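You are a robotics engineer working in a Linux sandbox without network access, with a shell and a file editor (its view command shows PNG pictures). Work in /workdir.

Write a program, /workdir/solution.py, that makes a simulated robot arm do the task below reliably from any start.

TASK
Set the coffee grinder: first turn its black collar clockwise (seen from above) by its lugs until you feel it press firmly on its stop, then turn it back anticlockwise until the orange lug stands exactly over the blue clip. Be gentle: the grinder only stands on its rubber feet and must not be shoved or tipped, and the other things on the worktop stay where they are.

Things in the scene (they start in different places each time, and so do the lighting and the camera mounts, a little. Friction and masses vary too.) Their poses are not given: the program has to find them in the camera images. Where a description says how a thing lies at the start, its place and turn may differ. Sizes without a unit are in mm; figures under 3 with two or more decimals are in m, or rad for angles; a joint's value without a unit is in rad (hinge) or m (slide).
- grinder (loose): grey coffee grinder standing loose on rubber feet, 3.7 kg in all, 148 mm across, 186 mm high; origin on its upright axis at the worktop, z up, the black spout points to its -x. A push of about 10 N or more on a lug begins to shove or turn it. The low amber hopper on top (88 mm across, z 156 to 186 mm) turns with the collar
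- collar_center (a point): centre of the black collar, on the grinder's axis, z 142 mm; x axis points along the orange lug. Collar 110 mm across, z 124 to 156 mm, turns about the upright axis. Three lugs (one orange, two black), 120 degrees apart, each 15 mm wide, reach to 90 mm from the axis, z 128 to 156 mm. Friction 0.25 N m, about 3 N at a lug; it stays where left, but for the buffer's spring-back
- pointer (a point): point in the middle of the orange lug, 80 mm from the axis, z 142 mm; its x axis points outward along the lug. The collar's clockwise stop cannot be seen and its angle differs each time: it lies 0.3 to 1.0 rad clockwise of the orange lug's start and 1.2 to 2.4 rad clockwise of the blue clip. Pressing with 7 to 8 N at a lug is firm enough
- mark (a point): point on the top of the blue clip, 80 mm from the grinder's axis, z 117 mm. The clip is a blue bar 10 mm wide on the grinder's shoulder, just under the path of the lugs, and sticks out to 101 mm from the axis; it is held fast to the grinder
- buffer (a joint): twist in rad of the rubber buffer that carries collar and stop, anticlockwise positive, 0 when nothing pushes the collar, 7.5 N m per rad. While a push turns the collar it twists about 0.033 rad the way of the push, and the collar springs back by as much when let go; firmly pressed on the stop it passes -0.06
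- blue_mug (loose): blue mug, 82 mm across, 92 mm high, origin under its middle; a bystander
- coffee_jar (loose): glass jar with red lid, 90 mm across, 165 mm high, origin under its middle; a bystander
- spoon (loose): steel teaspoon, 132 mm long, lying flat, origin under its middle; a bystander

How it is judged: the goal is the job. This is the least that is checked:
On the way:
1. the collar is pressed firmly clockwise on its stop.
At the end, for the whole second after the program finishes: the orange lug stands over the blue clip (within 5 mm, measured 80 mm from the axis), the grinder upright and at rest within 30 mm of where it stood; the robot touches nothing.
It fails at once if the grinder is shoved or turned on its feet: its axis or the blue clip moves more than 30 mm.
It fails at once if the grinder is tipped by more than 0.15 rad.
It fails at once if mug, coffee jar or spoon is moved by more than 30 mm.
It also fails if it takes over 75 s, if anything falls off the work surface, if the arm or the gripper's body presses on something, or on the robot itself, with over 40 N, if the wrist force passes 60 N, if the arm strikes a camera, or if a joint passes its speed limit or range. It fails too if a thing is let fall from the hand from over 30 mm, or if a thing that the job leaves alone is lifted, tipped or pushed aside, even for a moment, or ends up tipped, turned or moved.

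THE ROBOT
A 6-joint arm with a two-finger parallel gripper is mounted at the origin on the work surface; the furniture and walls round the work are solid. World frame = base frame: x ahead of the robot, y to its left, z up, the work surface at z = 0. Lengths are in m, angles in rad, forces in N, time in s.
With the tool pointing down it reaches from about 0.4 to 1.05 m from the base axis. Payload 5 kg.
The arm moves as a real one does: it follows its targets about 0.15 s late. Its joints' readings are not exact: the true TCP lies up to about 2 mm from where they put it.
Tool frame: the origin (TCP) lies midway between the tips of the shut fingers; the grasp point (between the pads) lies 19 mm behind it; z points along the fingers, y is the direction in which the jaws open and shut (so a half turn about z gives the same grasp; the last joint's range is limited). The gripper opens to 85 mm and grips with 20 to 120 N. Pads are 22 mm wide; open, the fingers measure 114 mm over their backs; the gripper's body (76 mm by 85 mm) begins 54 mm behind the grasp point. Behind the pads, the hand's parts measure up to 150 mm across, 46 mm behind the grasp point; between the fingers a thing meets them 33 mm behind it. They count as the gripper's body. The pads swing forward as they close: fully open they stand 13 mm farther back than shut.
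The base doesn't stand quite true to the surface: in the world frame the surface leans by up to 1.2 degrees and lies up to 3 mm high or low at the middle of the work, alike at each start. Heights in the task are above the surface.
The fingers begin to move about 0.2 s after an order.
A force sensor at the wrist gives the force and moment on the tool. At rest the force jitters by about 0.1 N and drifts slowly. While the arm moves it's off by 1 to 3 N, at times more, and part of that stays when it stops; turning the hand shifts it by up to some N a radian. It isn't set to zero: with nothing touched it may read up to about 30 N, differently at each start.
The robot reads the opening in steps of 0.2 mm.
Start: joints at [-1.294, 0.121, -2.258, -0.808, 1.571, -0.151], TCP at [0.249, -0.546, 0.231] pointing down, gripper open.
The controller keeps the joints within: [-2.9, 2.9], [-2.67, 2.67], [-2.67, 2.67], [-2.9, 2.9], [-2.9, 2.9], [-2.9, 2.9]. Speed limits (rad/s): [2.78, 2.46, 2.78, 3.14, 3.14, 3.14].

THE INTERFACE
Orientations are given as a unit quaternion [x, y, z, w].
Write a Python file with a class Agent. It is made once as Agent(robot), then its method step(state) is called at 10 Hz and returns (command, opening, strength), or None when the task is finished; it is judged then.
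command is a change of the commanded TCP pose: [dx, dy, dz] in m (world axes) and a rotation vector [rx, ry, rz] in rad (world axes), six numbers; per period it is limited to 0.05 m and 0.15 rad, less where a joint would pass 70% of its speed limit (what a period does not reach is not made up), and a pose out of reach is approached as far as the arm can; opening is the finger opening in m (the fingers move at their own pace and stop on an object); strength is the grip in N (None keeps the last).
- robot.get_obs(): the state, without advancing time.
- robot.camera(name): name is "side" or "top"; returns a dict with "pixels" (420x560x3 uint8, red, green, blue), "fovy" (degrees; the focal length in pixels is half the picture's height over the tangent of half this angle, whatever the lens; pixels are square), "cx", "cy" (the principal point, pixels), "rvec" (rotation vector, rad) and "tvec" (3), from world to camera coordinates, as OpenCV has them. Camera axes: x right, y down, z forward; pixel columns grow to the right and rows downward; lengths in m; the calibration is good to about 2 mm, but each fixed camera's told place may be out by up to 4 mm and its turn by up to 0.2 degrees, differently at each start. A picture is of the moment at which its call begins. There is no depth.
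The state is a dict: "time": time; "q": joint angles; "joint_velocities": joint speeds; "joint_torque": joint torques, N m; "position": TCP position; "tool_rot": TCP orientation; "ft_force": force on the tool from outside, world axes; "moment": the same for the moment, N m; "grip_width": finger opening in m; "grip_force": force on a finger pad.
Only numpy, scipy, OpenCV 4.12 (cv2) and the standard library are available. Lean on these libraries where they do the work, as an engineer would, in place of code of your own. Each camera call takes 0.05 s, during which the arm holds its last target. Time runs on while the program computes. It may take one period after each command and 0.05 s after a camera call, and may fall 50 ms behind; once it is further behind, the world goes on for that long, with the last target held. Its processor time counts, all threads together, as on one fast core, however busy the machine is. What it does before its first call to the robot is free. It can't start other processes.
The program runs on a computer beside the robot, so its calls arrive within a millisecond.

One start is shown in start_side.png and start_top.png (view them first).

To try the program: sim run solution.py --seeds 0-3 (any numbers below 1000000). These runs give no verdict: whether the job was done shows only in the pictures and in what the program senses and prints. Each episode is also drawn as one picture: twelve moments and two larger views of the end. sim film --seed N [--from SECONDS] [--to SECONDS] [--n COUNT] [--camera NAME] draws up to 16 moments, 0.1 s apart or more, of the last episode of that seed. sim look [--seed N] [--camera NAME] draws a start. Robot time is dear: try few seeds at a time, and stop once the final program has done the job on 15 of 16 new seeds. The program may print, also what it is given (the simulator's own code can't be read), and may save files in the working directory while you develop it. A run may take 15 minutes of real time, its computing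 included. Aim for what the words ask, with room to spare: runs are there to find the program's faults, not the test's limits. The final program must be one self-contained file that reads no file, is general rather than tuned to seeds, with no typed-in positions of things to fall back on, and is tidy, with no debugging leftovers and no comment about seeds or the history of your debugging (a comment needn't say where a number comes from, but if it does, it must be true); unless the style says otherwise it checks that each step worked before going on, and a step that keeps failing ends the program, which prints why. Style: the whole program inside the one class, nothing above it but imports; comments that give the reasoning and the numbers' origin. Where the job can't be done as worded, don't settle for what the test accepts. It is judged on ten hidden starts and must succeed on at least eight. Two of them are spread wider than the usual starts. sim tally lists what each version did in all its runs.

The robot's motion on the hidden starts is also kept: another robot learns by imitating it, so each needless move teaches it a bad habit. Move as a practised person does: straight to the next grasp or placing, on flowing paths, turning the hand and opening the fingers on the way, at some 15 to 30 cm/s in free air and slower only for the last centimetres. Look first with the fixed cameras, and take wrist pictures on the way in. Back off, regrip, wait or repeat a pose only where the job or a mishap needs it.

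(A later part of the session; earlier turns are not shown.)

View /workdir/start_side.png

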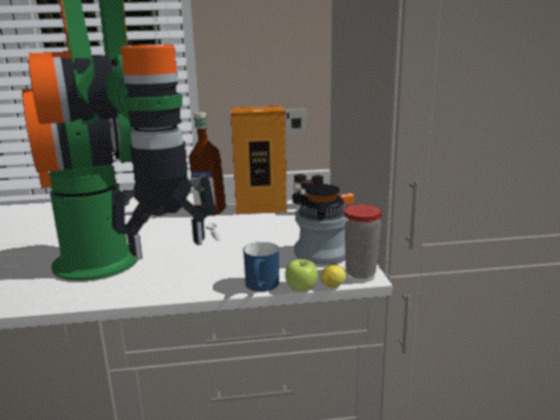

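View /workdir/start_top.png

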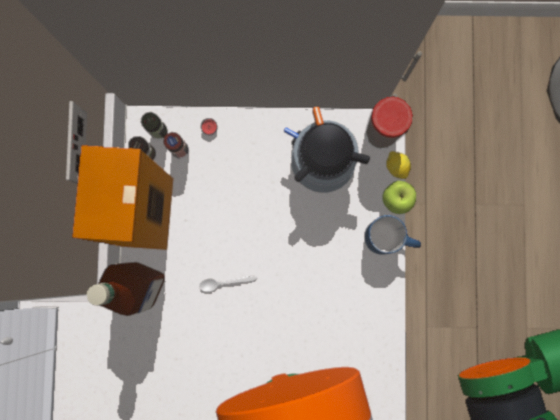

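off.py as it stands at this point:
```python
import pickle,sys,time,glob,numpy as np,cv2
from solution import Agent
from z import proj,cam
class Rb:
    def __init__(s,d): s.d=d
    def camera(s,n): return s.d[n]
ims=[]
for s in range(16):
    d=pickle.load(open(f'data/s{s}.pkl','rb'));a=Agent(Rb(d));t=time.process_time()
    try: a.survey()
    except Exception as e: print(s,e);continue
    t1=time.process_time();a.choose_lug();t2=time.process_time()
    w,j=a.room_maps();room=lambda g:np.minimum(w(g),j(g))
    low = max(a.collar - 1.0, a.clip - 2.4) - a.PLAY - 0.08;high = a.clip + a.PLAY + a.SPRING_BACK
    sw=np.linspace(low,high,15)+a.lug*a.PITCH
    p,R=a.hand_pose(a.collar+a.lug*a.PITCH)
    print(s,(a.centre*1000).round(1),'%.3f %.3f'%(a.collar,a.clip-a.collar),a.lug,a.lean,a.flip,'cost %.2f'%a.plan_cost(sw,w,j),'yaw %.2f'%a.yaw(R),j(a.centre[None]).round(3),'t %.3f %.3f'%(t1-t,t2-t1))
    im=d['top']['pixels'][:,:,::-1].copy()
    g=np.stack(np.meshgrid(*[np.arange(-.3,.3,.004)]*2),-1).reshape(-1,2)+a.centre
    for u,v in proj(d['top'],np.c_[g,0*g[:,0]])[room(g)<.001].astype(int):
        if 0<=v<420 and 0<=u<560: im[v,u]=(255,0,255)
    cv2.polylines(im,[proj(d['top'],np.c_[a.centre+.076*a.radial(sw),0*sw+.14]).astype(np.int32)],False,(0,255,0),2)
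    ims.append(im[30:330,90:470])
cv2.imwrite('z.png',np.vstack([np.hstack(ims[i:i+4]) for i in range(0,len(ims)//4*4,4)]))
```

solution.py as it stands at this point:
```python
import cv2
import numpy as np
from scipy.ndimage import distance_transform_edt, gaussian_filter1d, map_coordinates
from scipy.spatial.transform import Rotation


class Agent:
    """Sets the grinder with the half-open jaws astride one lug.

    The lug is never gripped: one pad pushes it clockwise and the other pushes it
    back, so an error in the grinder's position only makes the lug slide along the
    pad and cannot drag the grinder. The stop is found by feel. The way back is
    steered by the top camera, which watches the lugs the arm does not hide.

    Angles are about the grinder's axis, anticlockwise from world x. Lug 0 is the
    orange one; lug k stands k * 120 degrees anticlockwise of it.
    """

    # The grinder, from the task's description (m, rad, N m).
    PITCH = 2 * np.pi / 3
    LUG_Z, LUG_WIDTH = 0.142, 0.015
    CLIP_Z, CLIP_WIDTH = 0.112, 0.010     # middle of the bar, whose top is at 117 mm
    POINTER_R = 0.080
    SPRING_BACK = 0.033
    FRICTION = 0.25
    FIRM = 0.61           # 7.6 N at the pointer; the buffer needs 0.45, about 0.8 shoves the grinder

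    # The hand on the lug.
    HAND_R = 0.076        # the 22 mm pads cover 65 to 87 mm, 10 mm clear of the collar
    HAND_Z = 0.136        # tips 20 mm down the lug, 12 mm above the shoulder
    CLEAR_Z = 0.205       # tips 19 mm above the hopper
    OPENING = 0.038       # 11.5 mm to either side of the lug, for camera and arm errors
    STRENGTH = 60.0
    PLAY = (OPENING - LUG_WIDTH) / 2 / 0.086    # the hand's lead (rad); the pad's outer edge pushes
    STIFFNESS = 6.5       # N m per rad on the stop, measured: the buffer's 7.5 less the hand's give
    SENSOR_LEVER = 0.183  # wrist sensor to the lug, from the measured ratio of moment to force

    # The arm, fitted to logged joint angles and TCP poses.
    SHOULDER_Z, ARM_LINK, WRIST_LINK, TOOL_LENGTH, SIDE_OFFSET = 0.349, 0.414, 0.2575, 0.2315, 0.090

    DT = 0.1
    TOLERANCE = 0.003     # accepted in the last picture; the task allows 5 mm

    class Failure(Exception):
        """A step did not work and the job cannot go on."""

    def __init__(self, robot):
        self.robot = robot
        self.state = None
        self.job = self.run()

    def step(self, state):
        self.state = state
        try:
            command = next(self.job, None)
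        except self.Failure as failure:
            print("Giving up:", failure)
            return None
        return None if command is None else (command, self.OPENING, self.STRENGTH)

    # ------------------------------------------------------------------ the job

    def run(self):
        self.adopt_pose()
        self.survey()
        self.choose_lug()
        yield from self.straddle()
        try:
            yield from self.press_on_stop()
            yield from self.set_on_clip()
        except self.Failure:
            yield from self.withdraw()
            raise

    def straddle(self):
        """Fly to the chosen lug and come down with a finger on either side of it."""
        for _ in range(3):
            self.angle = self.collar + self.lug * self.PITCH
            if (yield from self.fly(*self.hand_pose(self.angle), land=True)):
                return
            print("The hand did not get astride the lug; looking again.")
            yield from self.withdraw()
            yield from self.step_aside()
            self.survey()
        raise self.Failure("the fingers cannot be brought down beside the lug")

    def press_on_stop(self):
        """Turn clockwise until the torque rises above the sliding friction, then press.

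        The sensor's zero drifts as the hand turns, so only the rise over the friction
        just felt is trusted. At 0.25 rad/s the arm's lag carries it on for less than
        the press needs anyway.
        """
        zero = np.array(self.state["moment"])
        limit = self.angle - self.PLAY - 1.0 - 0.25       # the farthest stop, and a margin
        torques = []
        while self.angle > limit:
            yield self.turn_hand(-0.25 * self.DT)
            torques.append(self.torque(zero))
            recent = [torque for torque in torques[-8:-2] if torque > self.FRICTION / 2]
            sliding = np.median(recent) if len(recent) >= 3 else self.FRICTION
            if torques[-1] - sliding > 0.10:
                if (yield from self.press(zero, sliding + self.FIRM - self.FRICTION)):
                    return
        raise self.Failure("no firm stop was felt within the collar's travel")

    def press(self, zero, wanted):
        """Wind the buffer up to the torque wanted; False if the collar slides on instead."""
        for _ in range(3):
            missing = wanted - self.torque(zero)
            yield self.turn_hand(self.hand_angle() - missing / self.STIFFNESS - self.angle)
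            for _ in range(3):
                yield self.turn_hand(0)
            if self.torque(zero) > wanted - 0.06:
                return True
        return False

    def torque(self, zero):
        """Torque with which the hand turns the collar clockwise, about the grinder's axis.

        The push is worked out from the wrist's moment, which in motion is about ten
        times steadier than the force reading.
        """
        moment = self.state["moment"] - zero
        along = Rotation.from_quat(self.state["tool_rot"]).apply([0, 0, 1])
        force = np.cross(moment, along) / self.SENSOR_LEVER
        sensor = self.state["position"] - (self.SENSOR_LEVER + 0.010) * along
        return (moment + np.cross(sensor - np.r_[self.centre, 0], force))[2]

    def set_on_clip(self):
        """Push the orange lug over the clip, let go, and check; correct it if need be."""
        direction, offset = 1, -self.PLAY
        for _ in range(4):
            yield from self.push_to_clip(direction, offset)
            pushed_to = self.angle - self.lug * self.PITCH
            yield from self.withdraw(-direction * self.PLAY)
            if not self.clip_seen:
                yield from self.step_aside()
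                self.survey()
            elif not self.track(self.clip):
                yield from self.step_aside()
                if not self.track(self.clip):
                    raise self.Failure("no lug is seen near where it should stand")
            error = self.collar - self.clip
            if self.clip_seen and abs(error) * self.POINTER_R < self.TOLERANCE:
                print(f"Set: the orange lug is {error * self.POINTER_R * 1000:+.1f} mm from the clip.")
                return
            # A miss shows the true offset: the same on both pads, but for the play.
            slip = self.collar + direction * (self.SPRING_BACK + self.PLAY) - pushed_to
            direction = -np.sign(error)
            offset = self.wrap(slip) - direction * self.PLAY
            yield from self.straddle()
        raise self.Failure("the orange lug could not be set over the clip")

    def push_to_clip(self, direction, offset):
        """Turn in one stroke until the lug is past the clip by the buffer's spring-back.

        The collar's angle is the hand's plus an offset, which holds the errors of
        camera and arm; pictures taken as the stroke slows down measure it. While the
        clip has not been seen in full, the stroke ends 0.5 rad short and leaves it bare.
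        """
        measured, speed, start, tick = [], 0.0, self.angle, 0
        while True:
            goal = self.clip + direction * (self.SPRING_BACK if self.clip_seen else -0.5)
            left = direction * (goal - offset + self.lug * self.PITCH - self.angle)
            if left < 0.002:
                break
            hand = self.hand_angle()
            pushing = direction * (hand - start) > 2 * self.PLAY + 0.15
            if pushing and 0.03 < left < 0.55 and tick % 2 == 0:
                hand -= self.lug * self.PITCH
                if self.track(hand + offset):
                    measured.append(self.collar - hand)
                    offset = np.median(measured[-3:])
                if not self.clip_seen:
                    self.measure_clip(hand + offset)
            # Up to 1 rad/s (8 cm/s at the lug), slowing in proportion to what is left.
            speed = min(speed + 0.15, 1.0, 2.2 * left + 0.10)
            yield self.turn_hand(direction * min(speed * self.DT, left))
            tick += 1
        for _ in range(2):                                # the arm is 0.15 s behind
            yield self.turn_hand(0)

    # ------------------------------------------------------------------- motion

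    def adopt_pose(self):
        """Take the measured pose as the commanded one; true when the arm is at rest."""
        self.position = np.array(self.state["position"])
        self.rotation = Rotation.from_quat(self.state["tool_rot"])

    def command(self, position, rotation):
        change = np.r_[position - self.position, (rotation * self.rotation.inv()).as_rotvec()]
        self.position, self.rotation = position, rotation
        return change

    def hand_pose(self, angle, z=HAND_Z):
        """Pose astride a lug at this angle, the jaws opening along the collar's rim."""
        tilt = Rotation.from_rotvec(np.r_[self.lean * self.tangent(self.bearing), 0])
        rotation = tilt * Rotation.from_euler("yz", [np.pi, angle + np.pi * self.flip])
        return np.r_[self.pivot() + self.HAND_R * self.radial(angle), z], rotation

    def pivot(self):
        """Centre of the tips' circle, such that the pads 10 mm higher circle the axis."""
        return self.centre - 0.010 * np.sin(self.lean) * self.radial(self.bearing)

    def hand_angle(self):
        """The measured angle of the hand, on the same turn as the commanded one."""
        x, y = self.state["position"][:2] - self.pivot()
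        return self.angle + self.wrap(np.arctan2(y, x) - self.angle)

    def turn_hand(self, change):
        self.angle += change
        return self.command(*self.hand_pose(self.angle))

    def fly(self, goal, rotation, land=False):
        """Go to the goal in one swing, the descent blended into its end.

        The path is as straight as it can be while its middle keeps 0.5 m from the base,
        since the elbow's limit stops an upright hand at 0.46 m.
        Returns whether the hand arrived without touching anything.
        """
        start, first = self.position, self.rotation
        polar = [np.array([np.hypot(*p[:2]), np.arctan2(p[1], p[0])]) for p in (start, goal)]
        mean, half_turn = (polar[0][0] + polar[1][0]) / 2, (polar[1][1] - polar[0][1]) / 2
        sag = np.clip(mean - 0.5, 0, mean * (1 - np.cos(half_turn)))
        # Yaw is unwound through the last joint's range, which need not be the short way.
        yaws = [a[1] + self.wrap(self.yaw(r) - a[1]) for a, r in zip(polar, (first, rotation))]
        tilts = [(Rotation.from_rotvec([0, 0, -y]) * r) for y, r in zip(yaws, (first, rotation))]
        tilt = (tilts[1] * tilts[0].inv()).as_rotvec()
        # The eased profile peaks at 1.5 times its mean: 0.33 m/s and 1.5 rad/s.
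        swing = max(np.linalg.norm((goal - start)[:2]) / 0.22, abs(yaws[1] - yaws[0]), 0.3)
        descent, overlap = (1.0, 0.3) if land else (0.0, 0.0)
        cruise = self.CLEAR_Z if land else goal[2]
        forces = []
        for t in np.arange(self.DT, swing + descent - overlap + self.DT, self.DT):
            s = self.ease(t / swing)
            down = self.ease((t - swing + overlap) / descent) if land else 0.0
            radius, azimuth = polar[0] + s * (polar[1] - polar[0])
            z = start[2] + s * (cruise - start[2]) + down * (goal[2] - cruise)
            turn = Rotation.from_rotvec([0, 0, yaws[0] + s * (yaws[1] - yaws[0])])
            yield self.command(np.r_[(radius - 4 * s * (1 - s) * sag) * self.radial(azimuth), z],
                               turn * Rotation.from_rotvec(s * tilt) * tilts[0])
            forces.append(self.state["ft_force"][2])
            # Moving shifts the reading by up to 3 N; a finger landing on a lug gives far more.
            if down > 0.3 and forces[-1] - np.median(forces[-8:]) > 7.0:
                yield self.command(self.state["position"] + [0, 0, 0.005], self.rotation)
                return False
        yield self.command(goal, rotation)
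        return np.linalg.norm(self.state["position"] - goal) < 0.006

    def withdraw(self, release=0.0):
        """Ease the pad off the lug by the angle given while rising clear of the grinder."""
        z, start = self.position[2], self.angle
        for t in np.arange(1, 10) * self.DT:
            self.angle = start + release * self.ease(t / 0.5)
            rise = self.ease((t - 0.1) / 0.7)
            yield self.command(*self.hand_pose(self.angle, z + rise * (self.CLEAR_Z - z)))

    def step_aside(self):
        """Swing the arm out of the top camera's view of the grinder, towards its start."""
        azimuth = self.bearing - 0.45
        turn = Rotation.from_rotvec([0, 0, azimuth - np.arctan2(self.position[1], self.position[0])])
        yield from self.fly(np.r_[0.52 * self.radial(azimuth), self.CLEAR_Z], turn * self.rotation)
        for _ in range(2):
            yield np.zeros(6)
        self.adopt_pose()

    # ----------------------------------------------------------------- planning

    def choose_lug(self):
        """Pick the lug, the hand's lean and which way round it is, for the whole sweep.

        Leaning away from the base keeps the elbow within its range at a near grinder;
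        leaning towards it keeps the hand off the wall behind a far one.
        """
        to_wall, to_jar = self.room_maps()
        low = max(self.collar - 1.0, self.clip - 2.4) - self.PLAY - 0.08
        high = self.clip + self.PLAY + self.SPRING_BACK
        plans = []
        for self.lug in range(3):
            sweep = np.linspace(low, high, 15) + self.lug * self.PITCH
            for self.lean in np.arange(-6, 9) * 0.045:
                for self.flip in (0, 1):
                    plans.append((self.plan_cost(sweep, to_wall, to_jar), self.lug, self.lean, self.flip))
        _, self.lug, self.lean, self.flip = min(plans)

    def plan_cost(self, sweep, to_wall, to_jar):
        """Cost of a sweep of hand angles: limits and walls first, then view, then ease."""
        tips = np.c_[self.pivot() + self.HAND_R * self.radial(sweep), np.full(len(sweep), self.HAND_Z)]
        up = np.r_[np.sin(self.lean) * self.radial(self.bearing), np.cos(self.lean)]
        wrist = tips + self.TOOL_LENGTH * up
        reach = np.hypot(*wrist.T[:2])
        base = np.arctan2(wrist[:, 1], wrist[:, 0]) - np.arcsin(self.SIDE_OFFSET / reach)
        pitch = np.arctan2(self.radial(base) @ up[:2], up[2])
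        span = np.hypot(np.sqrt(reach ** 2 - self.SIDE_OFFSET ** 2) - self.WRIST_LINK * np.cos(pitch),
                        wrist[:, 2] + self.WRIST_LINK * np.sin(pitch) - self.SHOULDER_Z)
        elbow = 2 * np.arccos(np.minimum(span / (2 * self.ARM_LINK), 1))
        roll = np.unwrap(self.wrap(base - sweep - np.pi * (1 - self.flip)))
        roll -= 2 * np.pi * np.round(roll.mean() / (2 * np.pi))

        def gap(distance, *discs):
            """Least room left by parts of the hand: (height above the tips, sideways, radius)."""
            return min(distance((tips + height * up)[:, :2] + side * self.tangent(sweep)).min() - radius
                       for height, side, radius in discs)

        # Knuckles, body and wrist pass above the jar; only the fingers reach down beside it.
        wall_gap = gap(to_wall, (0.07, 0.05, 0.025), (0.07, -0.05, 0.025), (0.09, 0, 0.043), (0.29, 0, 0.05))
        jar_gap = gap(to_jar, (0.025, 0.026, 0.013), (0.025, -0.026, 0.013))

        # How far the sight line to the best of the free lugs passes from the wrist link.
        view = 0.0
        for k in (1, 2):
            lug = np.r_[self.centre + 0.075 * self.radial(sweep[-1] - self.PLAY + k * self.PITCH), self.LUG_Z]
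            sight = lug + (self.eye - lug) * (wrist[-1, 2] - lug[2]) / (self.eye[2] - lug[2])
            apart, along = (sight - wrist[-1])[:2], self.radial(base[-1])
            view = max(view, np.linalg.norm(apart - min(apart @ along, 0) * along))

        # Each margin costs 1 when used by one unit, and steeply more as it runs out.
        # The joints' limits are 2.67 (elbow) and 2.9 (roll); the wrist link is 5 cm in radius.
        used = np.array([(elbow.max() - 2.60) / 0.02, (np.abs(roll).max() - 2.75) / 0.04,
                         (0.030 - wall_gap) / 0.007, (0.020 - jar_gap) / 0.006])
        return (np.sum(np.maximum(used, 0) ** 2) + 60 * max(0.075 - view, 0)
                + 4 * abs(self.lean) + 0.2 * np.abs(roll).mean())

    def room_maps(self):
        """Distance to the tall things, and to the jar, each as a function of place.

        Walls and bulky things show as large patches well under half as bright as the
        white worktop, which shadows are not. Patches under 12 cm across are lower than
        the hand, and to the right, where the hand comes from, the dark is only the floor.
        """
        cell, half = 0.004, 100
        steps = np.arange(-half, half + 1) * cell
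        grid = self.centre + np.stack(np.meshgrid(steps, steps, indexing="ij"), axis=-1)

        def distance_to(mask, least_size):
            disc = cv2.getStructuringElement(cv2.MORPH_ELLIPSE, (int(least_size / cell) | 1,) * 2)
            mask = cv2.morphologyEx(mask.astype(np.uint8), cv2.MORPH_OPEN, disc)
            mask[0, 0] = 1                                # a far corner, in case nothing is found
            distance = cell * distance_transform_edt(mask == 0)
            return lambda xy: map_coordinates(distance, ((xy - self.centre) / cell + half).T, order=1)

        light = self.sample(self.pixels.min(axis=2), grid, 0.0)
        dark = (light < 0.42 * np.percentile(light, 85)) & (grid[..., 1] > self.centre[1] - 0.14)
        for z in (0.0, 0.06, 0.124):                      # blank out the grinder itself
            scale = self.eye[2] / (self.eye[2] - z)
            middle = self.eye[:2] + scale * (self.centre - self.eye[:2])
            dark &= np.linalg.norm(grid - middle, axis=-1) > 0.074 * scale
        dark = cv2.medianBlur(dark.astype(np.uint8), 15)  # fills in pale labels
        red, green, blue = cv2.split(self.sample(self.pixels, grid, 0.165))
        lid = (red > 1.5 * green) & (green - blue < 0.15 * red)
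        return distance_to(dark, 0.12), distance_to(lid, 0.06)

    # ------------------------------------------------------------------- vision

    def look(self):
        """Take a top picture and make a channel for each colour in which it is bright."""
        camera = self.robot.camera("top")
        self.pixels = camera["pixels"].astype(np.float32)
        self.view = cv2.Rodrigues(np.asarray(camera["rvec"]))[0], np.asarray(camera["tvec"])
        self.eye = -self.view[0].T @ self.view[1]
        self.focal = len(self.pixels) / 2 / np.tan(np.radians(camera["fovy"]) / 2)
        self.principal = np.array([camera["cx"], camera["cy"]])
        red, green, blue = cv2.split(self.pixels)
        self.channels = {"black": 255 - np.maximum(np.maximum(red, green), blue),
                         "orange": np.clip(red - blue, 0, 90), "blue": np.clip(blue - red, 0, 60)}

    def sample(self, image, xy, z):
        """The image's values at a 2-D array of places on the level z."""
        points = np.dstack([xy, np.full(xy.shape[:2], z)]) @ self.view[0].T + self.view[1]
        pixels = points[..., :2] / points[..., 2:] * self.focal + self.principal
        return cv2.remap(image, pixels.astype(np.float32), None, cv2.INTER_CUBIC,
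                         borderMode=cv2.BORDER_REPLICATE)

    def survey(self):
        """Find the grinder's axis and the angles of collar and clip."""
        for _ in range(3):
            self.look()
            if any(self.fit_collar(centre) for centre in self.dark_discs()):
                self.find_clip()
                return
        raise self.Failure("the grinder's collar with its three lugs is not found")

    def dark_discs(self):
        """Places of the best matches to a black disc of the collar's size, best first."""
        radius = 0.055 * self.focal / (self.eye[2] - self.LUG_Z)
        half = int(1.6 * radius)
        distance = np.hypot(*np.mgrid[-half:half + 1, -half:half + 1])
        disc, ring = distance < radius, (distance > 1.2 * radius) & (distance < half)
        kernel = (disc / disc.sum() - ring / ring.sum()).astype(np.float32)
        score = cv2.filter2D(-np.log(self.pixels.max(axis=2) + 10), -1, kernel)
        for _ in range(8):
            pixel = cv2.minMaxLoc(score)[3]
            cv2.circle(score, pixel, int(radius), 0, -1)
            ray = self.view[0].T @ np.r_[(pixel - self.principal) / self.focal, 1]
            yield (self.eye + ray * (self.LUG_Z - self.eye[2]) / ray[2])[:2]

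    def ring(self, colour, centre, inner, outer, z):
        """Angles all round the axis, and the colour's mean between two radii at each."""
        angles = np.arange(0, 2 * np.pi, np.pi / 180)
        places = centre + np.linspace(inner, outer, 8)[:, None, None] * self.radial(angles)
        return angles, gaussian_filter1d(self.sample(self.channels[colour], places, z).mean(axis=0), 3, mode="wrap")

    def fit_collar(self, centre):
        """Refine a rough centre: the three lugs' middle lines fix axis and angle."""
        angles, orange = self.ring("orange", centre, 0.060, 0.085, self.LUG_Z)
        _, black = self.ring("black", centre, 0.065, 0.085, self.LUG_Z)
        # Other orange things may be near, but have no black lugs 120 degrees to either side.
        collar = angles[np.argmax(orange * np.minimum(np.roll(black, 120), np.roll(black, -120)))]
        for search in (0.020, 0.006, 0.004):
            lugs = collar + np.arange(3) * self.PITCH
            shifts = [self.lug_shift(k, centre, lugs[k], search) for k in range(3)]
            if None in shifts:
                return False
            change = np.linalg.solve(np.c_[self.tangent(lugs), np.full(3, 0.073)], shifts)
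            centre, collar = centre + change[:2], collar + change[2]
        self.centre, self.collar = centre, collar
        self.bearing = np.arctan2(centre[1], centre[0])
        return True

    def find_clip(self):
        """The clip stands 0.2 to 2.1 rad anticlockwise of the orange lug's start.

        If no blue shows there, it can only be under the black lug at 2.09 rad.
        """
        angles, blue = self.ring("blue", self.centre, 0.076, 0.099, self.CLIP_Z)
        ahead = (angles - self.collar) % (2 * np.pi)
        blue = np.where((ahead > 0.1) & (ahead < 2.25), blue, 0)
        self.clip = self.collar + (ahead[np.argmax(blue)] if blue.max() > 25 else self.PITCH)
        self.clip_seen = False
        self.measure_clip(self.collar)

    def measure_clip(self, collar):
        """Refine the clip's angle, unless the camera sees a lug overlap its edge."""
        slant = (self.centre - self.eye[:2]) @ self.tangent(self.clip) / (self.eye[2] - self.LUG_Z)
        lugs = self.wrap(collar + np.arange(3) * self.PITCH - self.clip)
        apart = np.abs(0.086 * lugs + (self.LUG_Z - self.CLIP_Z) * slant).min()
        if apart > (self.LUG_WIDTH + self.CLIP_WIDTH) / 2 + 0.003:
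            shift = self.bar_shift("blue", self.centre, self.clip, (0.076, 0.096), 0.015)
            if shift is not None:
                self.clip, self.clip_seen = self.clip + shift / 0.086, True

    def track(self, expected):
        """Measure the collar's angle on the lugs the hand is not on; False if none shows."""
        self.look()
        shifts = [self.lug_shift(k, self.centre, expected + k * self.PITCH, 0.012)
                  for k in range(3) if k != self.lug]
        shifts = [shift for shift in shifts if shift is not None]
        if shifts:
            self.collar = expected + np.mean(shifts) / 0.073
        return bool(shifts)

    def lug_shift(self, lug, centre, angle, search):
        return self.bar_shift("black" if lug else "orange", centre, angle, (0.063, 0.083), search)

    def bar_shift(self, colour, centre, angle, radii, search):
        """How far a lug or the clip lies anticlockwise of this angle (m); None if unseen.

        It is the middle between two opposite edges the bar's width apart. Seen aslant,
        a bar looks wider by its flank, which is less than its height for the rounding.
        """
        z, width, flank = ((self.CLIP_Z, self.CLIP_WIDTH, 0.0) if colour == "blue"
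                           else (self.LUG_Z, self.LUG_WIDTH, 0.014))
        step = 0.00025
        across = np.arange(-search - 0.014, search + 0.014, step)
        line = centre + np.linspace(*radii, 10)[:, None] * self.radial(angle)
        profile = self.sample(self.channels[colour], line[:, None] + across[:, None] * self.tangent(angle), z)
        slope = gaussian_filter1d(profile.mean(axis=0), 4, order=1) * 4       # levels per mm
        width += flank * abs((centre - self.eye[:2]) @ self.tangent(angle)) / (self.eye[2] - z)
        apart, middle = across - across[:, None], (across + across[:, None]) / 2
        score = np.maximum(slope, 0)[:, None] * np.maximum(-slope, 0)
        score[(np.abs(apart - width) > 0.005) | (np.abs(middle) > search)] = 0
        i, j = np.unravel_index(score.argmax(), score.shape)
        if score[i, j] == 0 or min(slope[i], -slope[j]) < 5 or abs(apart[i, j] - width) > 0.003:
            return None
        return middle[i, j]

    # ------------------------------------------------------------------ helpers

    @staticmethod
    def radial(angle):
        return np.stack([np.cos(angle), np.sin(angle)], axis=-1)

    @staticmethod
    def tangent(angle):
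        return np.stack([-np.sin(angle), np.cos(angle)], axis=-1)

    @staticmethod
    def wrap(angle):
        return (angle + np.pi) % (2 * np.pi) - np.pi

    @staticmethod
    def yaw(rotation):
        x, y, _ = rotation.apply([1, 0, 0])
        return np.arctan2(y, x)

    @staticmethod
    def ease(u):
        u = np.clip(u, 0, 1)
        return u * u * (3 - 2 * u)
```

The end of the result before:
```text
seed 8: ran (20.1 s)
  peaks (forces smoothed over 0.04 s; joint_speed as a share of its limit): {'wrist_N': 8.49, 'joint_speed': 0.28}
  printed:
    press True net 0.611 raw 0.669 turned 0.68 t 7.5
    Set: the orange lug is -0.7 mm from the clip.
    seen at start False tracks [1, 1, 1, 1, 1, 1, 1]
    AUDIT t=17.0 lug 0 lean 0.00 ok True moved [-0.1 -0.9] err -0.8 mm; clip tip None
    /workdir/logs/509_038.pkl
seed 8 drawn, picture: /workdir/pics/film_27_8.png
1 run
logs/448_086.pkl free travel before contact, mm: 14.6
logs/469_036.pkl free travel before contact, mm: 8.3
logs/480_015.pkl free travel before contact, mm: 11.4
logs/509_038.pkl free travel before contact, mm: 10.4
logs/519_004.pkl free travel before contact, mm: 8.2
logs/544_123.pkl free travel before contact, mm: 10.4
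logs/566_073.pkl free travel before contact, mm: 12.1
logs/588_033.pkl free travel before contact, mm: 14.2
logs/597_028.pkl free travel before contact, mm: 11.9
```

```bash
cd /workdir; python3 - <<'E'
s=open('solution.py').read()
def rep(a,b):
    global s
    assert s.count(a)==1,a
    s=s.replace(a,b)
rep('''self.FIRM - self.FRICTION)):
''','''self.FIRM - self.FRICTION)):
                    print(f"Pressed on the stop with {self.torque(zero) - sliding + self.FRICTION:.2f} N m.")
''')
rep("# 7.6 N at the pointer; the buffer needs 0.45, about 0.8 shoves the grinder","# 7.6 N at the pointer: above the buffer's 0.06 * 7.5, below a shove's 0.8")
rep("a finger landing on a lug gives far more.","more means a finger has met something.")
rep('''        self.state = None
''','''        self.state = None
        self.position = self.rotation = None              # the commanded TCP pose
        self.angle = None                                 # the commanded angle of the hand
        self.centre = self.bearing = None                 # the grinder's axis, its azimuth from the base
        self.collar = self.clip = None                    # angles of the orange lug and the clip
        self.clip_seen = False                            # whether both edges of the clip were measured
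        self.lug = self.lean = self.flip = None           # the plan, see choose_lug
''')
rep('''        for self.lug in range(3):
            sweep = np.linspace(low, high, 15) + self.lug * self.PITCH
            for self.lean in np.arange(-6, 9) * 0.045:
                for self.flip in (0, 1):
                    plans.append((self.plan_cost(sweep, to_wall, to_jar), self.lug, self.lean, self.flip))
''','''        for lug, lean, flip in itertools.product(range(3), np.arange(-6, 9) * 0.045, (0, 1)):
            sweep = np.linspace(low, high, 15) + lug * self.PITCH
            plans.append((self.plan_cost(sweep, lean, flip, to_wall, to_jar), lug, lean, flip))
''')
i=s.index("    def plan_cost");j=s.index("    def room_maps")
s=s[:i]+s[i:j].replace("self.lean","lean").replace("self.flip","flip").replace("self.pivot()","self.pivot(lean)").replace("(self, sweep, to_wall","(self, sweep, lean, flip, to_wall")+s[j:]
s=s.replace("self.pivot()","self.pivot(self.lean)")
rep("def pivot(self):","def pivot(self, lean):"); rep("0.010 * np.sin(self.lean)","0.010 * np.sin(lean)")
s="import itertools\n\n"+s
rep("""        tips = np.c_[""","""        # Elbow and roll angles along the sweep, from the arm's geometry.
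        tips = np.c_[""")
rep("    def lug_shift(self, lug, centre, angle, search):\n",'    def lug_shift(self, lug, centre, angle, search):\n        """Sideways shift of a lug, measured about 73 mm from the axis, clear of its ends."""\n')
open('solution.py','w').write(s)
E
sed -i 's/a.plan_cost(sw,w,j)/a.plan_cost(sw,a.lean,a.flip,w,j)/' off.py; python3 off.py | cut -c1-62; cat solution.py
```

```text
0 [544.9 123.9] 4.913 1.129 1 0.0 1 cost 0.15 yaw 0.72 [0.279]
1 [464.5 119.8] 4.478 0.985 1 0.0 1 cost 0.11 yaw 0.29 [0.321]
2 [448.5 -86.1] 5.546 1.440 0 0.135 1 cost 0.67 yaw -0.74 [0.1
3 [469.1 -36.5] 4.208 1.363 1 0.045 1 cost 0.45 yaw 0.02 [0.20
4 [588.4  33.8] 4.650 0.789 2 -0.045 0 cost 0.45 yaw -0.59 [0.
5 [564.2  -6. ] 0.178 1.415 1 0.0 0 cost 0.18 yaw -0.87 [0.161
6 [480.2  15.2] 3.893 0.818 1 0.0 1 cost 0.11 yaw -0.30 [0.249
7 [566.8  73.8] 3.808 1.840 2 0.0 0 cost 0.21 yaw -1.43 [0.242
8 [509.2  38.3] 5.677 0.892 0 0.0 1 cost 0.13 yaw -0.61 [0.233
9 [511.8 115.1] 3.396 0.995 1 0.045 1 cost 0.35 yaw -0.79 [0.2
10 [548.8 111.4] 2.021 0.802 2 0.0 1 cost 0.11 yaw -0.07 [0.27
11 [519.9  -4.1] 1.417 1.925 2 0.0 1 cost 0.13 yaw -0.68 [0.18
12 [516.3  20.5] 3.353 0.965 1 0.0 1 cost 0.30 yaw -0.84 [0.21
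13 [598.  -28.4] 2.851 1.599 0 0.0 0 cost 0.17 yaw -0.29 [0.14
14 [596.    1.1] 3.724 0.909 0 0.0 0 cost 0.17 yaw 0.58 [0.146
15 [512.  144.3] 0.276 0.731 0 0.0 1 cost 0.10 yaw 0.28 [0.322
import itertools

import cv2
import numpy as np
from scipy.ndimage import distance_transform_edt, gaussian_filter1d, map_coordinates
from scipy.spatial.transform import Rotation


class Agent:
    """Sets the grinder with the half-open jaws astride one lug.

    The lug is never gripped: one pad pushes it clockwise and the other pushes it
    back, so an error in the grinder's position only makes the lug slide along the
    pad and cannot drag the grinder. The stop is found by feel. The way back is
    steered by the top camera, which watches the lugs the arm does not hide.

    Angles are about the grinder's axis, anticlockwise from world x. Lug 0 is the
    orange one; lug k stands k * 120 degrees anticlockwise of it.
    """

    # The grinder, from the task's description (m, rad, N m).
    PITCH = 2 * np.pi / 3
    LUG_Z, LUG_WIDTH = 0.142, 0.015
    CLIP_Z, CLIP_WIDTH = 0.112, 0.010     # middle of the bar, whose top is at 117 mm
    POINTER_R = 0.080
    SPRING_BACK = 0.033
    FRICTION = 0.25
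    FIRM = 0.61           # 7.6 N at the pointer: above the buffer's 0.06 * 7.5, below a shove's 0.8

    # The hand on the lug.
    HAND_R = 0.076        # the 22 mm pads cover 65 to 87 mm, 10 mm clear of the collar
    HAND_Z = 0.136        # tips 20 mm down the lug, 12 mm above the shoulder
    CLEAR_Z = 0.205       # tips 19 mm above the hopper
    OPENING = 0.038       # 11.5 mm to either side of the lug, for camera and arm errors
    STRENGTH = 60.0
    PLAY = (OPENING - LUG_WIDTH) / 2 / 0.086    # the hand's lead (rad); the pad's outer edge pushes
    STIFFNESS = 6.5       # N m per rad on the stop, measured: the buffer's 7.5 less the hand's give
    SENSOR_LEVER = 0.183  # wrist sensor to the lug, from the measured ratio of moment to force

    # The arm, fitted to logged joint angles and TCP poses.
    SHOULDER_Z, ARM_LINK, WRIST_LINK, TOOL_LENGTH, SIDE_OFFSET = 0.349, 0.414, 0.2575, 0.2315, 0.090

    DT = 0.1
    TOLERANCE = 0.003     # accepted in the last picture; the task allows 5 mm

    class Failure(Exception):
        """A step did not work and the job cannot go on."""

    def __init__(self, robot):
        self.robot = robot
        self.state = None
        self.position = self.rotation = None              # the commanded TCP pose
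        self.angle = None                                 # the commanded angle of the hand
        self.centre = self.bearing = None                 # the grinder's axis, its azimuth from the base
        self.collar = self.clip = None                    # angles of the orange lug and the clip
        self.clip_seen = False                            # whether both edges of the clip were measured
        self.lug = self.lean = self.flip = None           # the plan, see choose_lug
        self.job = self.run()

    def step(self, state):
        self.state = state
        try:
            command = next(self.job, None)
        except self.Failure as failure:
            print("Giving up:", failure)
            return None
        return None if command is None else (command, self.OPENING, self.STRENGTH)

    # ------------------------------------------------------------------ the job

    def run(self):
        self.adopt_pose()
        self.survey()
        self.choose_lug()
        yield from self.straddle()
        try:
            yield from self.press_on_stop()
            yield from self.set_on_clip()
        except self.Failure:
            yield from self.withdraw()
            raise

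    def straddle(self):
        """Fly to the chosen lug and come down with a finger on either side of it."""
        for _ in range(3):
            self.angle = self.collar + self.lug * self.PITCH
            if (yield from self.fly(*self.hand_pose(self.angle), land=True)):
                return
            print("The hand did not get astride the lug; looking again.")
            yield from self.withdraw()
            yield from self.step_aside()
            self.survey()
        raise self.Failure("the fingers cannot be brought down beside the lug")

    def press_on_stop(self):
        """Turn clockwise until the torque rises above the sliding friction, then press.

        The sensor's zero drifts as the hand turns, so only the rise over the friction
        just felt is trusted. At 0.25 rad/s the arm's lag carries it on for less than
        the press needs anyway.
        """
        zero = np.array(self.state["moment"])
        limit = self.angle - self.PLAY - 1.0 - 0.25       # the farthest stop, and a margin
        torques = []
        while self.angle > limit:
            yield self.turn_hand(-0.25 * self.DT)
            torques.append(self.torque(zero))
            recent = [torque for torque in torques[-8:-2] if torque > self.FRICTION / 2]
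            sliding = np.median(recent) if len(recent) >= 3 else self.FRICTION
            if torques[-1] - sliding > 0.10:
                if (yield from self.press(zero, sliding + self.FIRM - self.FRICTION)):
                    print(f"Pressed on the stop with {self.torque(zero) - sliding + self.FRICTION:.2f} N m.")
                    return
        raise self.Failure("no firm stop was felt within the collar's travel")

    def press(self, zero, wanted):
        """Wind the buffer up to the torque wanted; False if the collar slides on instead."""
        for _ in range(3):
            missing = wanted - self.torque(zero)
            yield self.turn_hand(self.hand_angle() - missing / self.STIFFNESS - self.angle)
            for _ in range(3):
                yield self.turn_hand(0)
            if self.torque(zero) > wanted - 0.06:
                return True
        return False

    def torque(self, zero):
        """Torque with which the hand turns the collar clockwise, about the grinder's axis.

        The push is worked out from the wrist's moment, which in motion is about ten
        times steadier than the force reading.
        """
        moment = self.state["moment"] - zero
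        along = Rotation.from_quat(self.state["tool_rot"]).apply([0, 0, 1])
        force = np.cross(moment, along) / self.SENSOR_LEVER
        sensor = self.state["position"] - (self.SENSOR_LEVER + 0.010) * along
        return (moment + np.cross(sensor - np.r_[self.centre, 0], force))[2]

    def set_on_clip(self):
        """Push the orange lug over the clip, let go, and check; correct it if need be."""
        direction, offset = 1, -self.PLAY
        for _ in range(4):
            yield from self.push_to_clip(direction, offset)
            pushed_to = self.angle - self.lug * self.PITCH
            yield from self.withdraw(-direction * self.PLAY)
            if not self.clip_seen:
                yield from self.step_aside()
                self.survey()
            elif not self.track(self.clip):
                yield from self.step_aside()
                if not self.track(self.clip):
                    raise self.Failure("no lug is seen near where it should stand")
            error = self.collar - self.clip
            if self.clip_seen and abs(error) * self.POINTER_R < self.TOLERANCE:
                print(f"Set: the orange lug is {error * self.POINTER_R * 1000:+.1f} mm from the clip.")
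                return
            # A miss shows the true offset: the same on both pads, but for the play.
            slip = self.collar + direction * (self.SPRING_BACK + self.PLAY) - pushed_to
            direction = -np.sign(error)
            offset = self.wrap(slip) - direction * self.PLAY
            yield from self.straddle()
        raise self.Failure("the orange lug could not be set over the clip")

    def push_to_clip(self, direction, offset):
        """Turn in one stroke until the lug is past the clip by the buffer's spring-back.

        The collar's angle is the hand's plus an offset, which holds the errors of
        camera and arm; pictures taken as the stroke slows down measure it. While the
        clip has not been seen in full, the stroke ends 0.5 rad short and leaves it bare.
        """
        measured, speed, start, tick = [], 0.0, self.angle, 0
        while True:
            goal = self.clip + direction * (self.SPRING_BACK if self.clip_seen else -0.5)
            left = direction * (goal - offset + self.lug * self.PITCH - self.angle)
            if left < 0.002:
                break
            hand = self.hand_angle()
            pushing = direction * (hand - start) > 2 * self.PLAY + 0.15
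            if pushing and 0.03 < left < 0.55 and tick % 2 == 0:
                hand -= self.lug * self.PITCH
                if self.track(hand + offset):
                    measured.append(self.collar - hand)
                    offset = np.median(measured[-3:])
                if not self.clip_seen:
                    self.measure_clip(hand + offset)
            # Up to 1 rad/s (8 cm/s at the lug), slowing in proportion to what is left.
            speed = min(speed + 0.15, 1.0, 2.2 * left + 0.10)
            yield self.turn_hand(direction * min(speed * self.DT, left))
            tick += 1
        for _ in range(2):                                # the arm is 0.15 s behind
            yield self.turn_hand(0)

    # ------------------------------------------------------------------- motion

    def adopt_pose(self):
        """Take the measured pose as the commanded one; true when the arm is at rest."""
        self.position = np.array(self.state["position"])
        self.rotation = Rotation.from_quat(self.state["tool_rot"])

    def command(self, position, rotation):
        change = np.r_[position - self.position, (rotation * self.rotation.inv()).as_rotvec()]
        self.position, self.rotation = position, rotation
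        return change

    def hand_pose(self, angle, z=HAND_Z):
        """Pose astride a lug at this angle, the jaws opening along the collar's rim."""
        tilt = Rotation.from_rotvec(np.r_[self.lean * self.tangent(self.bearing), 0])
        rotation = tilt * Rotation.from_euler("yz", [np.pi, angle + np.pi * self.flip])
        return np.r_[self.pivot(self.lean) + self.HAND_R * self.radial(angle), z], rotation

    def pivot(self, lean):
        """Centre of the tips' circle, such that the pads 10 mm higher circle the axis."""
        return self.centre - 0.010 * np.sin(lean) * self.radial(self.bearing)

    def hand_angle(self):
        """The measured angle of the hand, on the same turn as the commanded one."""
        x, y = self.state["position"][:2] - self.pivot(self.lean)
        return self.angle + self.wrap(np.arctan2(y, x) - self.angle)

    def turn_hand(self, change):
        self.angle += change
        return self.command(*self.hand_pose(self.angle))

    def fly(self, goal, rotation, land=False):
        """Go to the goal in one swing, the descent blended into its end.

        The path is as straight as it can be while its middle keeps 0.5 m from the base,
        since the elbow's limit stops an upright hand at 0.46 m.
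        Returns whether the hand arrived without touching anything.
        """
        start, first = self.position, self.rotation
        polar = [np.array([np.hypot(*p[:2]), np.arctan2(p[1], p[0])]) for p in (start, goal)]
        mean, half_turn = (polar[0][0] + polar[1][0]) / 2, (polar[1][1] - polar[0][1]) / 2
        sag = np.clip(mean - 0.5, 0, mean * (1 - np.cos(half_turn)))
        # Yaw is unwound through the last joint's range, which need not be the short way.
        yaws = [a[1] + self.wrap(self.yaw(r) - a[1]) for a, r in zip(polar, (first, rotation))]
        tilts = [(Rotation.from_rotvec([0, 0, -y]) * r) for y, r in zip(yaws, (first, rotation))]
        tilt = (tilts[1] * tilts[0].inv()).as_rotvec()
        # The eased profile peaks at 1.5 times its mean: 0.33 m/s and 1.5 rad/s.
        swing = max(np.linalg.norm((goal - start)[:2]) / 0.22, abs(yaws[1] - yaws[0]), 0.3)
        descent, overlap = (1.0, 0.3) if land else (0.0, 0.0)
        cruise = self.CLEAR_Z if land else goal[2]
        forces = []
        for t in np.arange(self.DT, swing + descent - overlap + self.DT, self.DT):
            s = self.ease(t / swing)
            down = self.ease((t - swing + overlap) / descent) if land else 0.0
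            radius, azimuth = polar[0] + s * (polar[1] - polar[0])
            z = start[2] + s * (cruise - start[2]) + down * (goal[2] - cruise)
            turn = Rotation.from_rotvec([0, 0, yaws[0] + s * (yaws[1] - yaws[0])])
            yield self.command(np.r_[(radius - 4 * s * (1 - s) * sag) * self.radial(azimuth), z],
                               turn * Rotation.from_rotvec(s * tilt) * tilts[0])
            forces.append(self.state["ft_force"][2])
            # Moving shifts the reading by up to 3 N; more means a finger has met something.
            if down > 0.3 and forces[-1] - np.median(forces[-8:]) > 7.0:
                yield self.command(self.state["position"] + [0, 0, 0.005], self.rotation)
                return False
        yield self.command(goal, rotation)
        return np.linalg.norm(self.state["position"] - goal) < 0.006

    def withdraw(self, release=0.0):
        """Ease the pad off the lug by the angle given while rising clear of the grinder."""
        z, start = self.position[2], self.angle
        for t in np.arange(1, 10) * self.DT:
            self.angle = start + release * self.ease(t / 0.5)
            rise = self.ease((t - 0.1) / 0.7)
            yield self.command(*self.hand_pose(self.angle, z + rise * (self.CLEAR_Z - z)))

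    def step_aside(self):
        """Swing the arm out of the top camera's view of the grinder, towards its start."""
        azimuth = self.bearing - 0.45
        turn = Rotation.from_rotvec([0, 0, azimuth - np.arctan2(self.position[1], self.position[0])])
        yield from self.fly(np.r_[0.52 * self.radial(azimuth), self.CLEAR_Z], turn * self.rotation)
        for _ in range(2):
            yield np.zeros(6)
        self.adopt_pose()

    # ----------------------------------------------------------------- planning

    def choose_lug(self):
        """Pick the lug, the hand's lean and which way round it is, for the whole sweep.

        Leaning away from the base keeps the elbow within its range at a near grinder;
        leaning towards it keeps the hand off the wall behind a far one.
        """
        to_wall, to_jar = self.room_maps()
        low = max(self.collar - 1.0, self.clip - 2.4) - self.PLAY - 0.08
        high = self.clip + self.PLAY + self.SPRING_BACK
        plans = []
        for lug, lean, flip in itertools.product(range(3), np.arange(-6, 9) * 0.045, (0, 1)):
            sweep = np.linspace(low, high, 15) + lug * self.PITCH
            plans.append((self.plan_cost(sweep, lean, flip, to_wall, to_jar), lug, lean, flip))
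        _, self.lug, self.lean, self.flip = min(plans)

    def plan_cost(self, sweep, lean, flip, to_wall, to_jar):
        """Cost of a sweep of hand angles: limits and walls first, then view, then ease."""
        # Elbow and roll angles along the sweep, from the arm's geometry.
        tips = np.c_[self.pivot(lean) + self.HAND_R * self.radial(sweep), np.full(len(sweep), self.HAND_Z)]
        up = np.r_[np.sin(lean) * self.radial(self.bearing), np.cos(lean)]
        wrist = tips + self.TOOL_LENGTH * up
        reach = np.hypot(*wrist.T[:2])
        base = np.arctan2(wrist[:, 1], wrist[:, 0]) - np.arcsin(self.SIDE_OFFSET / reach)
        pitch = np.arctan2(self.radial(base) @ up[:2], up[2])
        span = np.hypot(np.sqrt(reach ** 2 - self.SIDE_OFFSET ** 2) - self.WRIST_LINK * np.cos(pitch),
                        wrist[:, 2] + self.WRIST_LINK * np.sin(pitch) - self.SHOULDER_Z)
        elbow = 2 * np.arccos(np.minimum(span / (2 * self.ARM_LINK), 1))
        roll = np.unwrap(self.wrap(base - sweep - np.pi * (1 - flip)))
        roll -= 2 * np.pi * np.round(roll.mean() / (2 * np.pi))

        def gap(distance, *discs):
            """Least room left by parts of the hand: (height above the tips, sideways, radius)."""
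            return min(distance((tips + height * up)[:, :2] + side * self.tangent(sweep)).min() - radius
                       for height, side, radius in discs)

        # Knuckles, body and wrist pass above the jar; only the fingers reach down beside it.
        wall_gap = gap(to_wall, (0.07, 0.05, 0.025), (0.07, -0.05, 0.025), (0.09, 0, 0.043), (0.29, 0, 0.05))
        jar_gap = gap(to_jar, (0.025, 0.026, 0.013), (0.025, -0.026, 0.013))

        # How far the sight line to the best of the free lugs passes from the wrist link.
        view = 0.0
        for k in (1, 2):
            lug = np.r_[self.centre + 0.075 * self.radial(sweep[-1] - self.PLAY + k * self.PITCH), self.LUG_Z]
            sight = lug + (self.eye - lug) * (wrist[-1, 2] - lug[2]) / (self.eye[2] - lug[2])
            apart, along = (sight - wrist[-1])[:2], self.radial(base[-1])
            view = max(view, np.linalg.norm(apart - min(apart @ along, 0) * along))

        # Each margin costs 1 when used by one unit, and steeply more as it runs out.
        # The joints' limits are 2.67 (elbow) and 2.9 (roll); the wrist link is 5 cm in radius.
        used = np.array([(elbow.max() - 2.60) / 0.02, (np.abs(roll).max() - 2.75) / 0.04,
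                         (0.030 - wall_gap) / 0.007, (0.020 - jar_gap) / 0.006])
        return (np.sum(np.maximum(used, 0) ** 2) + 60 * max(0.075 - view, 0)
                + 4 * abs(lean) + 0.2 * np.abs(roll).mean())

    def room_maps(self):
        """Distance to the tall things, and to the jar, each as a function of place.

        Walls and bulky things show as large patches well under half as bright as the
        white worktop, which shadows are not. Patches under 12 cm across are lower than
        the hand, and to the right, where the hand comes from, the dark is only the floor.
        """
        cell, half = 0.004, 100
        steps = np.arange(-half, half + 1) * cell
        grid = self.centre + np.stack(np.meshgrid(steps, steps, indexing="ij"), axis=-1)

        def distance_to(mask, least_size):
            disc = cv2.getStructuringElement(cv2.MORPH_ELLIPSE, (int(least_size / cell) | 1,) * 2)
            mask = cv2.morphologyEx(mask.astype(np.uint8), cv2.MORPH_OPEN, disc)
            mask[0, 0] = 1                                # a far corner, in case nothing is found
            distance = cell * distance_transform_edt(mask == 0)
            return lambda xy: map_coordinates(distance, ((xy - self.centre) / cell + half).T, order=1)

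        light = self.sample(self.pixels.min(axis=2), grid, 0.0)
        dark = (light < 0.42 * np.percentile(light, 85)) & (grid[..., 1] > self.centre[1] - 0.14)
        for z in (0.0, 0.06, 0.124):                      # blank out the grinder itself
            scale = self.eye[2] / (self.eye[2] - z)
            middle = self.eye[:2] + scale * (self.centre - self.eye[:2])
            dark &= np.linalg.norm(grid - middle, axis=-1) > 0.074 * scale
        dark = cv2.medianBlur(dark.astype(np.uint8), 15)  # fills in pale labels
        red, green, blue = cv2.split(self.sample(self.pixels, grid, 0.165))
        lid = (red > 1.5 * green) & (green - blue < 0.15 * red)
        return distance_to(dark, 0.12), distance_to(lid, 0.06)

    # ------------------------------------------------------------------- vision

    def look(self):
        """Take a top picture and make a channel for each colour in which it is bright."""
        camera = self.robot.camera("top")
        self.pixels = camera["pixels"].astype(np.float32)
        self.view = cv2.Rodrigues(np.asarray(camera["rvec"]))[0], np.asarray(camera["tvec"])
        self.eye = -self.view[0].T @ self.view[1]
        self.focal = len(self.pixels) / 2 / np.tan(np.radians(camera["fovy"]) / 2)
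        self.principal = np.array([camera["cx"], camera["cy"]])
        red, green, blue = cv2.split(self.pixels)
        self.channels = {"black": 255 - np.maximum(np.maximum(red, green), blue),
                         "orange": np.clip(red - blue, 0, 90), "blue": np.clip(blue - red, 0, 60)}

    def sample(self, image, xy, z):
        """The image's values at a 2-D array of places on the level z."""
        points = np.dstack([xy, np.full(xy.shape[:2], z)]) @ self.view[0].T + self.view[1]
        pixels = points[..., :2] / points[..., 2:] * self.focal + self.principal
        return cv2.remap(image, pixels.astype(np.float32), None, cv2.INTER_CUBIC,
                         borderMode=cv2.BORDER_REPLICATE)

    def survey(self):
        """Find the grinder's axis and the angles of collar and clip."""
        for _ in range(3):
            self.look()
            if any(self.fit_collar(centre) for centre in self.dark_discs()):
                self.find_clip()
                return
        raise self.Failure("the grinder's collar with its three lugs is not found")

    def dark_discs(self):
        """Places of the best matches to a black disc of the collar's size, best first."""
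        radius = 0.055 * self.focal / (self.eye[2] - self.LUG_Z)
        half = int(1.6 * radius)
        distance = np.hypot(*np.mgrid[-half:half + 1, -half:half + 1])
        disc, ring = distance < radius, (distance > 1.2 * radius) & (distance < half)
        kernel = (disc / disc.sum() - ring / ring.sum()).astype(np.float32)
        score = cv2.filter2D(-np.log(self.pixels.max(axis=2) + 10), -1, kernel)
        for _ in range(8):
            pixel = cv2.minMaxLoc(score)[3]
            cv2.circle(score, pixel, int(radius), 0, -1)
            ray = self.view[0].T @ np.r_[(pixel - self.principal) / self.focal, 1]
            yield (self.eye + ray * (self.LUG_Z - self.eye[2]) / ray[2])[:2]

    def ring(self, colour, centre, inner, outer, z):
        """Angles all round the axis, and the colour's mean between two radii at each."""
        angles = np.arange(0, 2 * np.pi, np.pi / 180)
        places = centre + np.linspace(inner, outer, 8)[:, None, None] * self.radial(angles)
        return angles, gaussian_filter1d(self.sample(self.channels[colour], places, z).mean(axis=0), 3, mode="wrap")

    def fit_collar(self, centre):
        """Refine a rough centre: the three lugs' middle lines fix axis and angle."""
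        angles, orange = self.ring("orange", centre, 0.060, 0.085, self.LUG_Z)
        _, black = self.ring("black", centre, 0.065, 0.085, self.LUG_Z)
        # Other orange things may be near, but have no black lugs 120 degrees to either side.
        collar = angles[np.argmax(orange * np.minimum(np.roll(black, 120), np.roll(black, -120)))]
        for search in (0.020, 0.006, 0.004):
            lugs = collar + np.arange(3) * self.PITCH
            shifts = [self.lug_shift(k, centre, lugs[k], search) for k in range(3)]
            if None in shifts:
                return False
            change = np.linalg.solve(np.c_[self.tangent(lugs), np.full(3, 0.073)], shifts)
            centre, collar = centre + change[:2], collar + change[2]
        self.centre, self.collar = centre, collar
        self.bearing = np.arctan2(centre[1], centre[0])
        return True

    def find_clip(self):
        """The clip stands 0.2 to 2.1 rad anticlockwise of the orange lug's start.

        If no blue shows there, it can only be under the black lug at 2.09 rad.
        """
        angles, blue = self.ring("blue", self.centre, 0.076, 0.099, self.CLIP_Z)
        ahead = (angles - self.collar) % (2 * np.pi)
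        blue = np.where((ahead > 0.1) & (ahead < 2.25), blue, 0)
        self.clip = self.collar + (ahead[np.argmax(blue)] if blue.max() > 25 else self.PITCH)
        self.clip_seen = False
        self.measure_clip(self.collar)

    def measure_clip(self, collar):
        """Refine the clip's angle, unless the camera sees a lug overlap its edge."""
        slant = (self.centre - self.eye[:2]) @ self.tangent(self.clip) / (self.eye[2] - self.LUG_Z)
        lugs = self.wrap(collar + np.arange(3) * self.PITCH - self.clip)
        apart = np.abs(0.086 * lugs + (self.LUG_Z - self.CLIP_Z) * slant).min()
        if apart > (self.LUG_WIDTH + self.CLIP_WIDTH) / 2 + 0.003:
            shift = self.bar_shift("blue", self.centre, self.clip, (0.076, 0.096), 0.015)
            if shift is not None:
                self.clip, self.clip_seen = self.clip + shift / 0.086, True

    def track(self, expected):
        """Measure the collar's angle on the lugs the hand is not on; False if none shows."""
        self.look()
        shifts = [self.lug_shift(k, self.centre, expected + k * self.PITCH, 0.012)
                  for k in range(3) if k != self.lug]
        shifts = [shift for shift in shifts if shift is not None]
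        if shifts:
            self.collar = expected + np.mean(shifts) / 0.073
        return bool(shifts)

    def lug_shift(self, lug, centre, angle, search):
        """Sideways shift of a lug, measured about 73 mm from the axis, clear of its ends."""
        return self.bar_shift("black" if lug else "orange", centre, angle, (0.063, 0.083), search)

    def bar_shift(self, colour, centre, angle, radii, search):
        """How far a lug or the clip lies anticlockwise of this angle (m); None if unseen.

        It is the middle between two opposite edges the bar's width apart. Seen aslant,
        a bar looks wider by its flank, which is less than its height for the rounding.
        """
        z, width, flank = ((self.CLIP_Z, self.CLIP_WIDTH, 0.0) if colour == "blue"
                           else (self.LUG_Z, self.LUG_WIDTH, 0.014))
        step = 0.00025
        across = np.arange(-search - 0.014, search + 0.014, step)
        line = centre + np.linspace(*radii, 10)[:, None] * self.radial(angle)
        profile = self.sample(self.channels[colour], line[:, None] + across[:, None] * self.tangent(angle), z)
        slope = gaussian_filter1d(profile.mean(axis=0), 4, order=1) * 4       # levels per mm
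        width += flank * abs((centre - self.eye[:2]) @ self.tangent(angle)) / (self.eye[2] - z)
        apart, middle = across - across[:, None], (across + across[:, None]) / 2
        score = np.maximum(slope, 0)[:, None] * np.maximum(-slope, 0)
        score[(np.abs(apart - width) > 0.005) | (np.abs(middle) > search)] = 0
        i, j = np.unravel_index(score.argmax(), score.shape)
        if score[i, j] == 0 or min(slope[i], -slope[j]) < 5 or abs(apart[i, j] - width) > 0.003:
            return None
        return middle[i, j]

    # ------------------------------------------------------------------ helpers

    @staticmethod
    def radial(angle):
        return np.stack([np.cos(angle), np.sin(angle)], axis=-1)

    @staticmethod
    def tangent(angle):
        return np.stack([-np.sin(angle), np.cos(angle)], axis=-1)

    @staticmethod
    def wrap(angle):
        return (angle + np.pi) % (2 * np.pi) - np.pi

    @staticmethod
    def yaw(rotation):
        x, y, _ = rotation.apply([1, 0, 0])
        return np.arctan2(y, x)

    @staticmethod
    def ease(u):
        u = np.clip(u, 0, 1)
        return u * u * (3 - 2 * u)
```

```bash
cd /workdir; python3 - <<'E'
s=open('solution.py').read()
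def rep(a,b):
    global s
    assert s.count(a)==1,a
    s=s.replace(a,b)
rep("""only makes the lug slide along the
    pad and cannot drag the grinder. The stop is found by feel. The way back is
    steered by the top camera, which watches the lugs the arm does not hide.""","""only makes the lug slide along the
    pad, where a grip would drag the grinder. The stop is found by feel. The way back
    is steered by the top camera, which watches the lugs the arm does not hide.""")
rep("# middle of the bar, whose","# about the middle of the bar, whose")
rep("commanded one; true when the arm is at rest.","commanded one; the arm must be at rest.")
rep("""            yield from self.withdraw()
            raise
""","""            if self.position[2] < self.CLEAR_Z - 0.01:
                yield from self.withdraw()
            raise
""")
open('solution.py','w').write(s)
E
sim run solution.py --seeds 100-107
```

```text
seed 100: ran (14.15 s)
  peaks (forces smoothed over 0.04 s; joint_speed as a share of its limit): {'wrist_N': 12.77, 'joint_speed': 0.37}
  printed:
    Pressed on the stop with 0.59 N m.
    Set: the orange lug is -0.2 mm from the clip.
seed 101: ran (25.8 s)
  peaks (forces smoothed over 0.04 s; joint_speed as a share of its limit): {'wrist_N': 4.8, 'joint_speed': 0.29}
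  printed:
    Pressed on the stop with 0.55 N m.
    Set: the orange lug is -0.1 mm from the clip.
seed 102: ran (15.2 s, 0.05 s of it while the program computed)
  peaks (forces smoothed over 0.04 s; joint_speed as a share of its limit): {'wrist_N': 10.65, 'joint_speed': 0.31}
  printed:
    Pressed on the stop with 0.60 N m.
    Set: the orange lug is -0.3 mm from the clip.
seed 103: ran (12.1 s)
  peaks (forces smoothed over 0.04 s; joint_speed as a share of its limit): {'wrist_N': 9.65, 'joint_speed': 0.28}
  printed:
    Pressed on the stop with 0.61 N m.
    Set: the orange lug is -0.7 mm from the clip.
seed 104: ran (32.4 s)
  peaks (forces smoothed over 0.04 s; joint_speed as a share of its limit): {'wrist_N': 11.76, 'joint_speed': 0.37}
  printed:
    Pressed on the stop with 0.60 N m.
    Giving up: the orange lug could not be set over the clip
seed 105: ran (15.0 s)
  peaks (forces smoothed over 0.04 s; joint_speed as a share of its limit): {'wrist_N': 8.74, 'joint_speed': 0.3}
  printed:
    Pressed on the stop with 0.56 N m.
    Set: the orange lug is -1.1 mm from the clip.
seed 106: ran (12.1 s)
  peaks (forces smoothed over 0.04 s; joint_speed as a share of its limit): {'wrist_N': 9.29, 'joint_speed': 0.31}
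  printed:
    Pressed on the stop with 0.66 N m.
    Set: the orange lug is +0.2 mm from the clip.
seed 107: ran (12.7 s)
  peaks (forces smoothed over 0.04 s; joint_speed as a share of its limit): {'wrist_N': 9.18, 'joint_speed': 0.36}
  printed:
    Pressed on the stop with 0.58 N m.
    Set: the orange lug is -0.3 mm from the clip.
seed 100 drawn, picture: /workdir/pics/film_35_100.png
seed 101 drawn, picture: /workdir/pics/film_35_101.png
seed 102 drawn, picture: /workdir/pics/film_35_102.png
seed 103 drawn, picture: /workdir/pics/film_35_103.png
seed 104 drawn, picture: /workdir/pics/film_35_104.png
seed 105 drawn, picture: /workdir/pics/film_35_105.png
seed 106 drawn, picture: /workdir/pics/film_35_106.png
seed 107 drawn, picture: /workdir/pics/film_35_107.png
8 run
```

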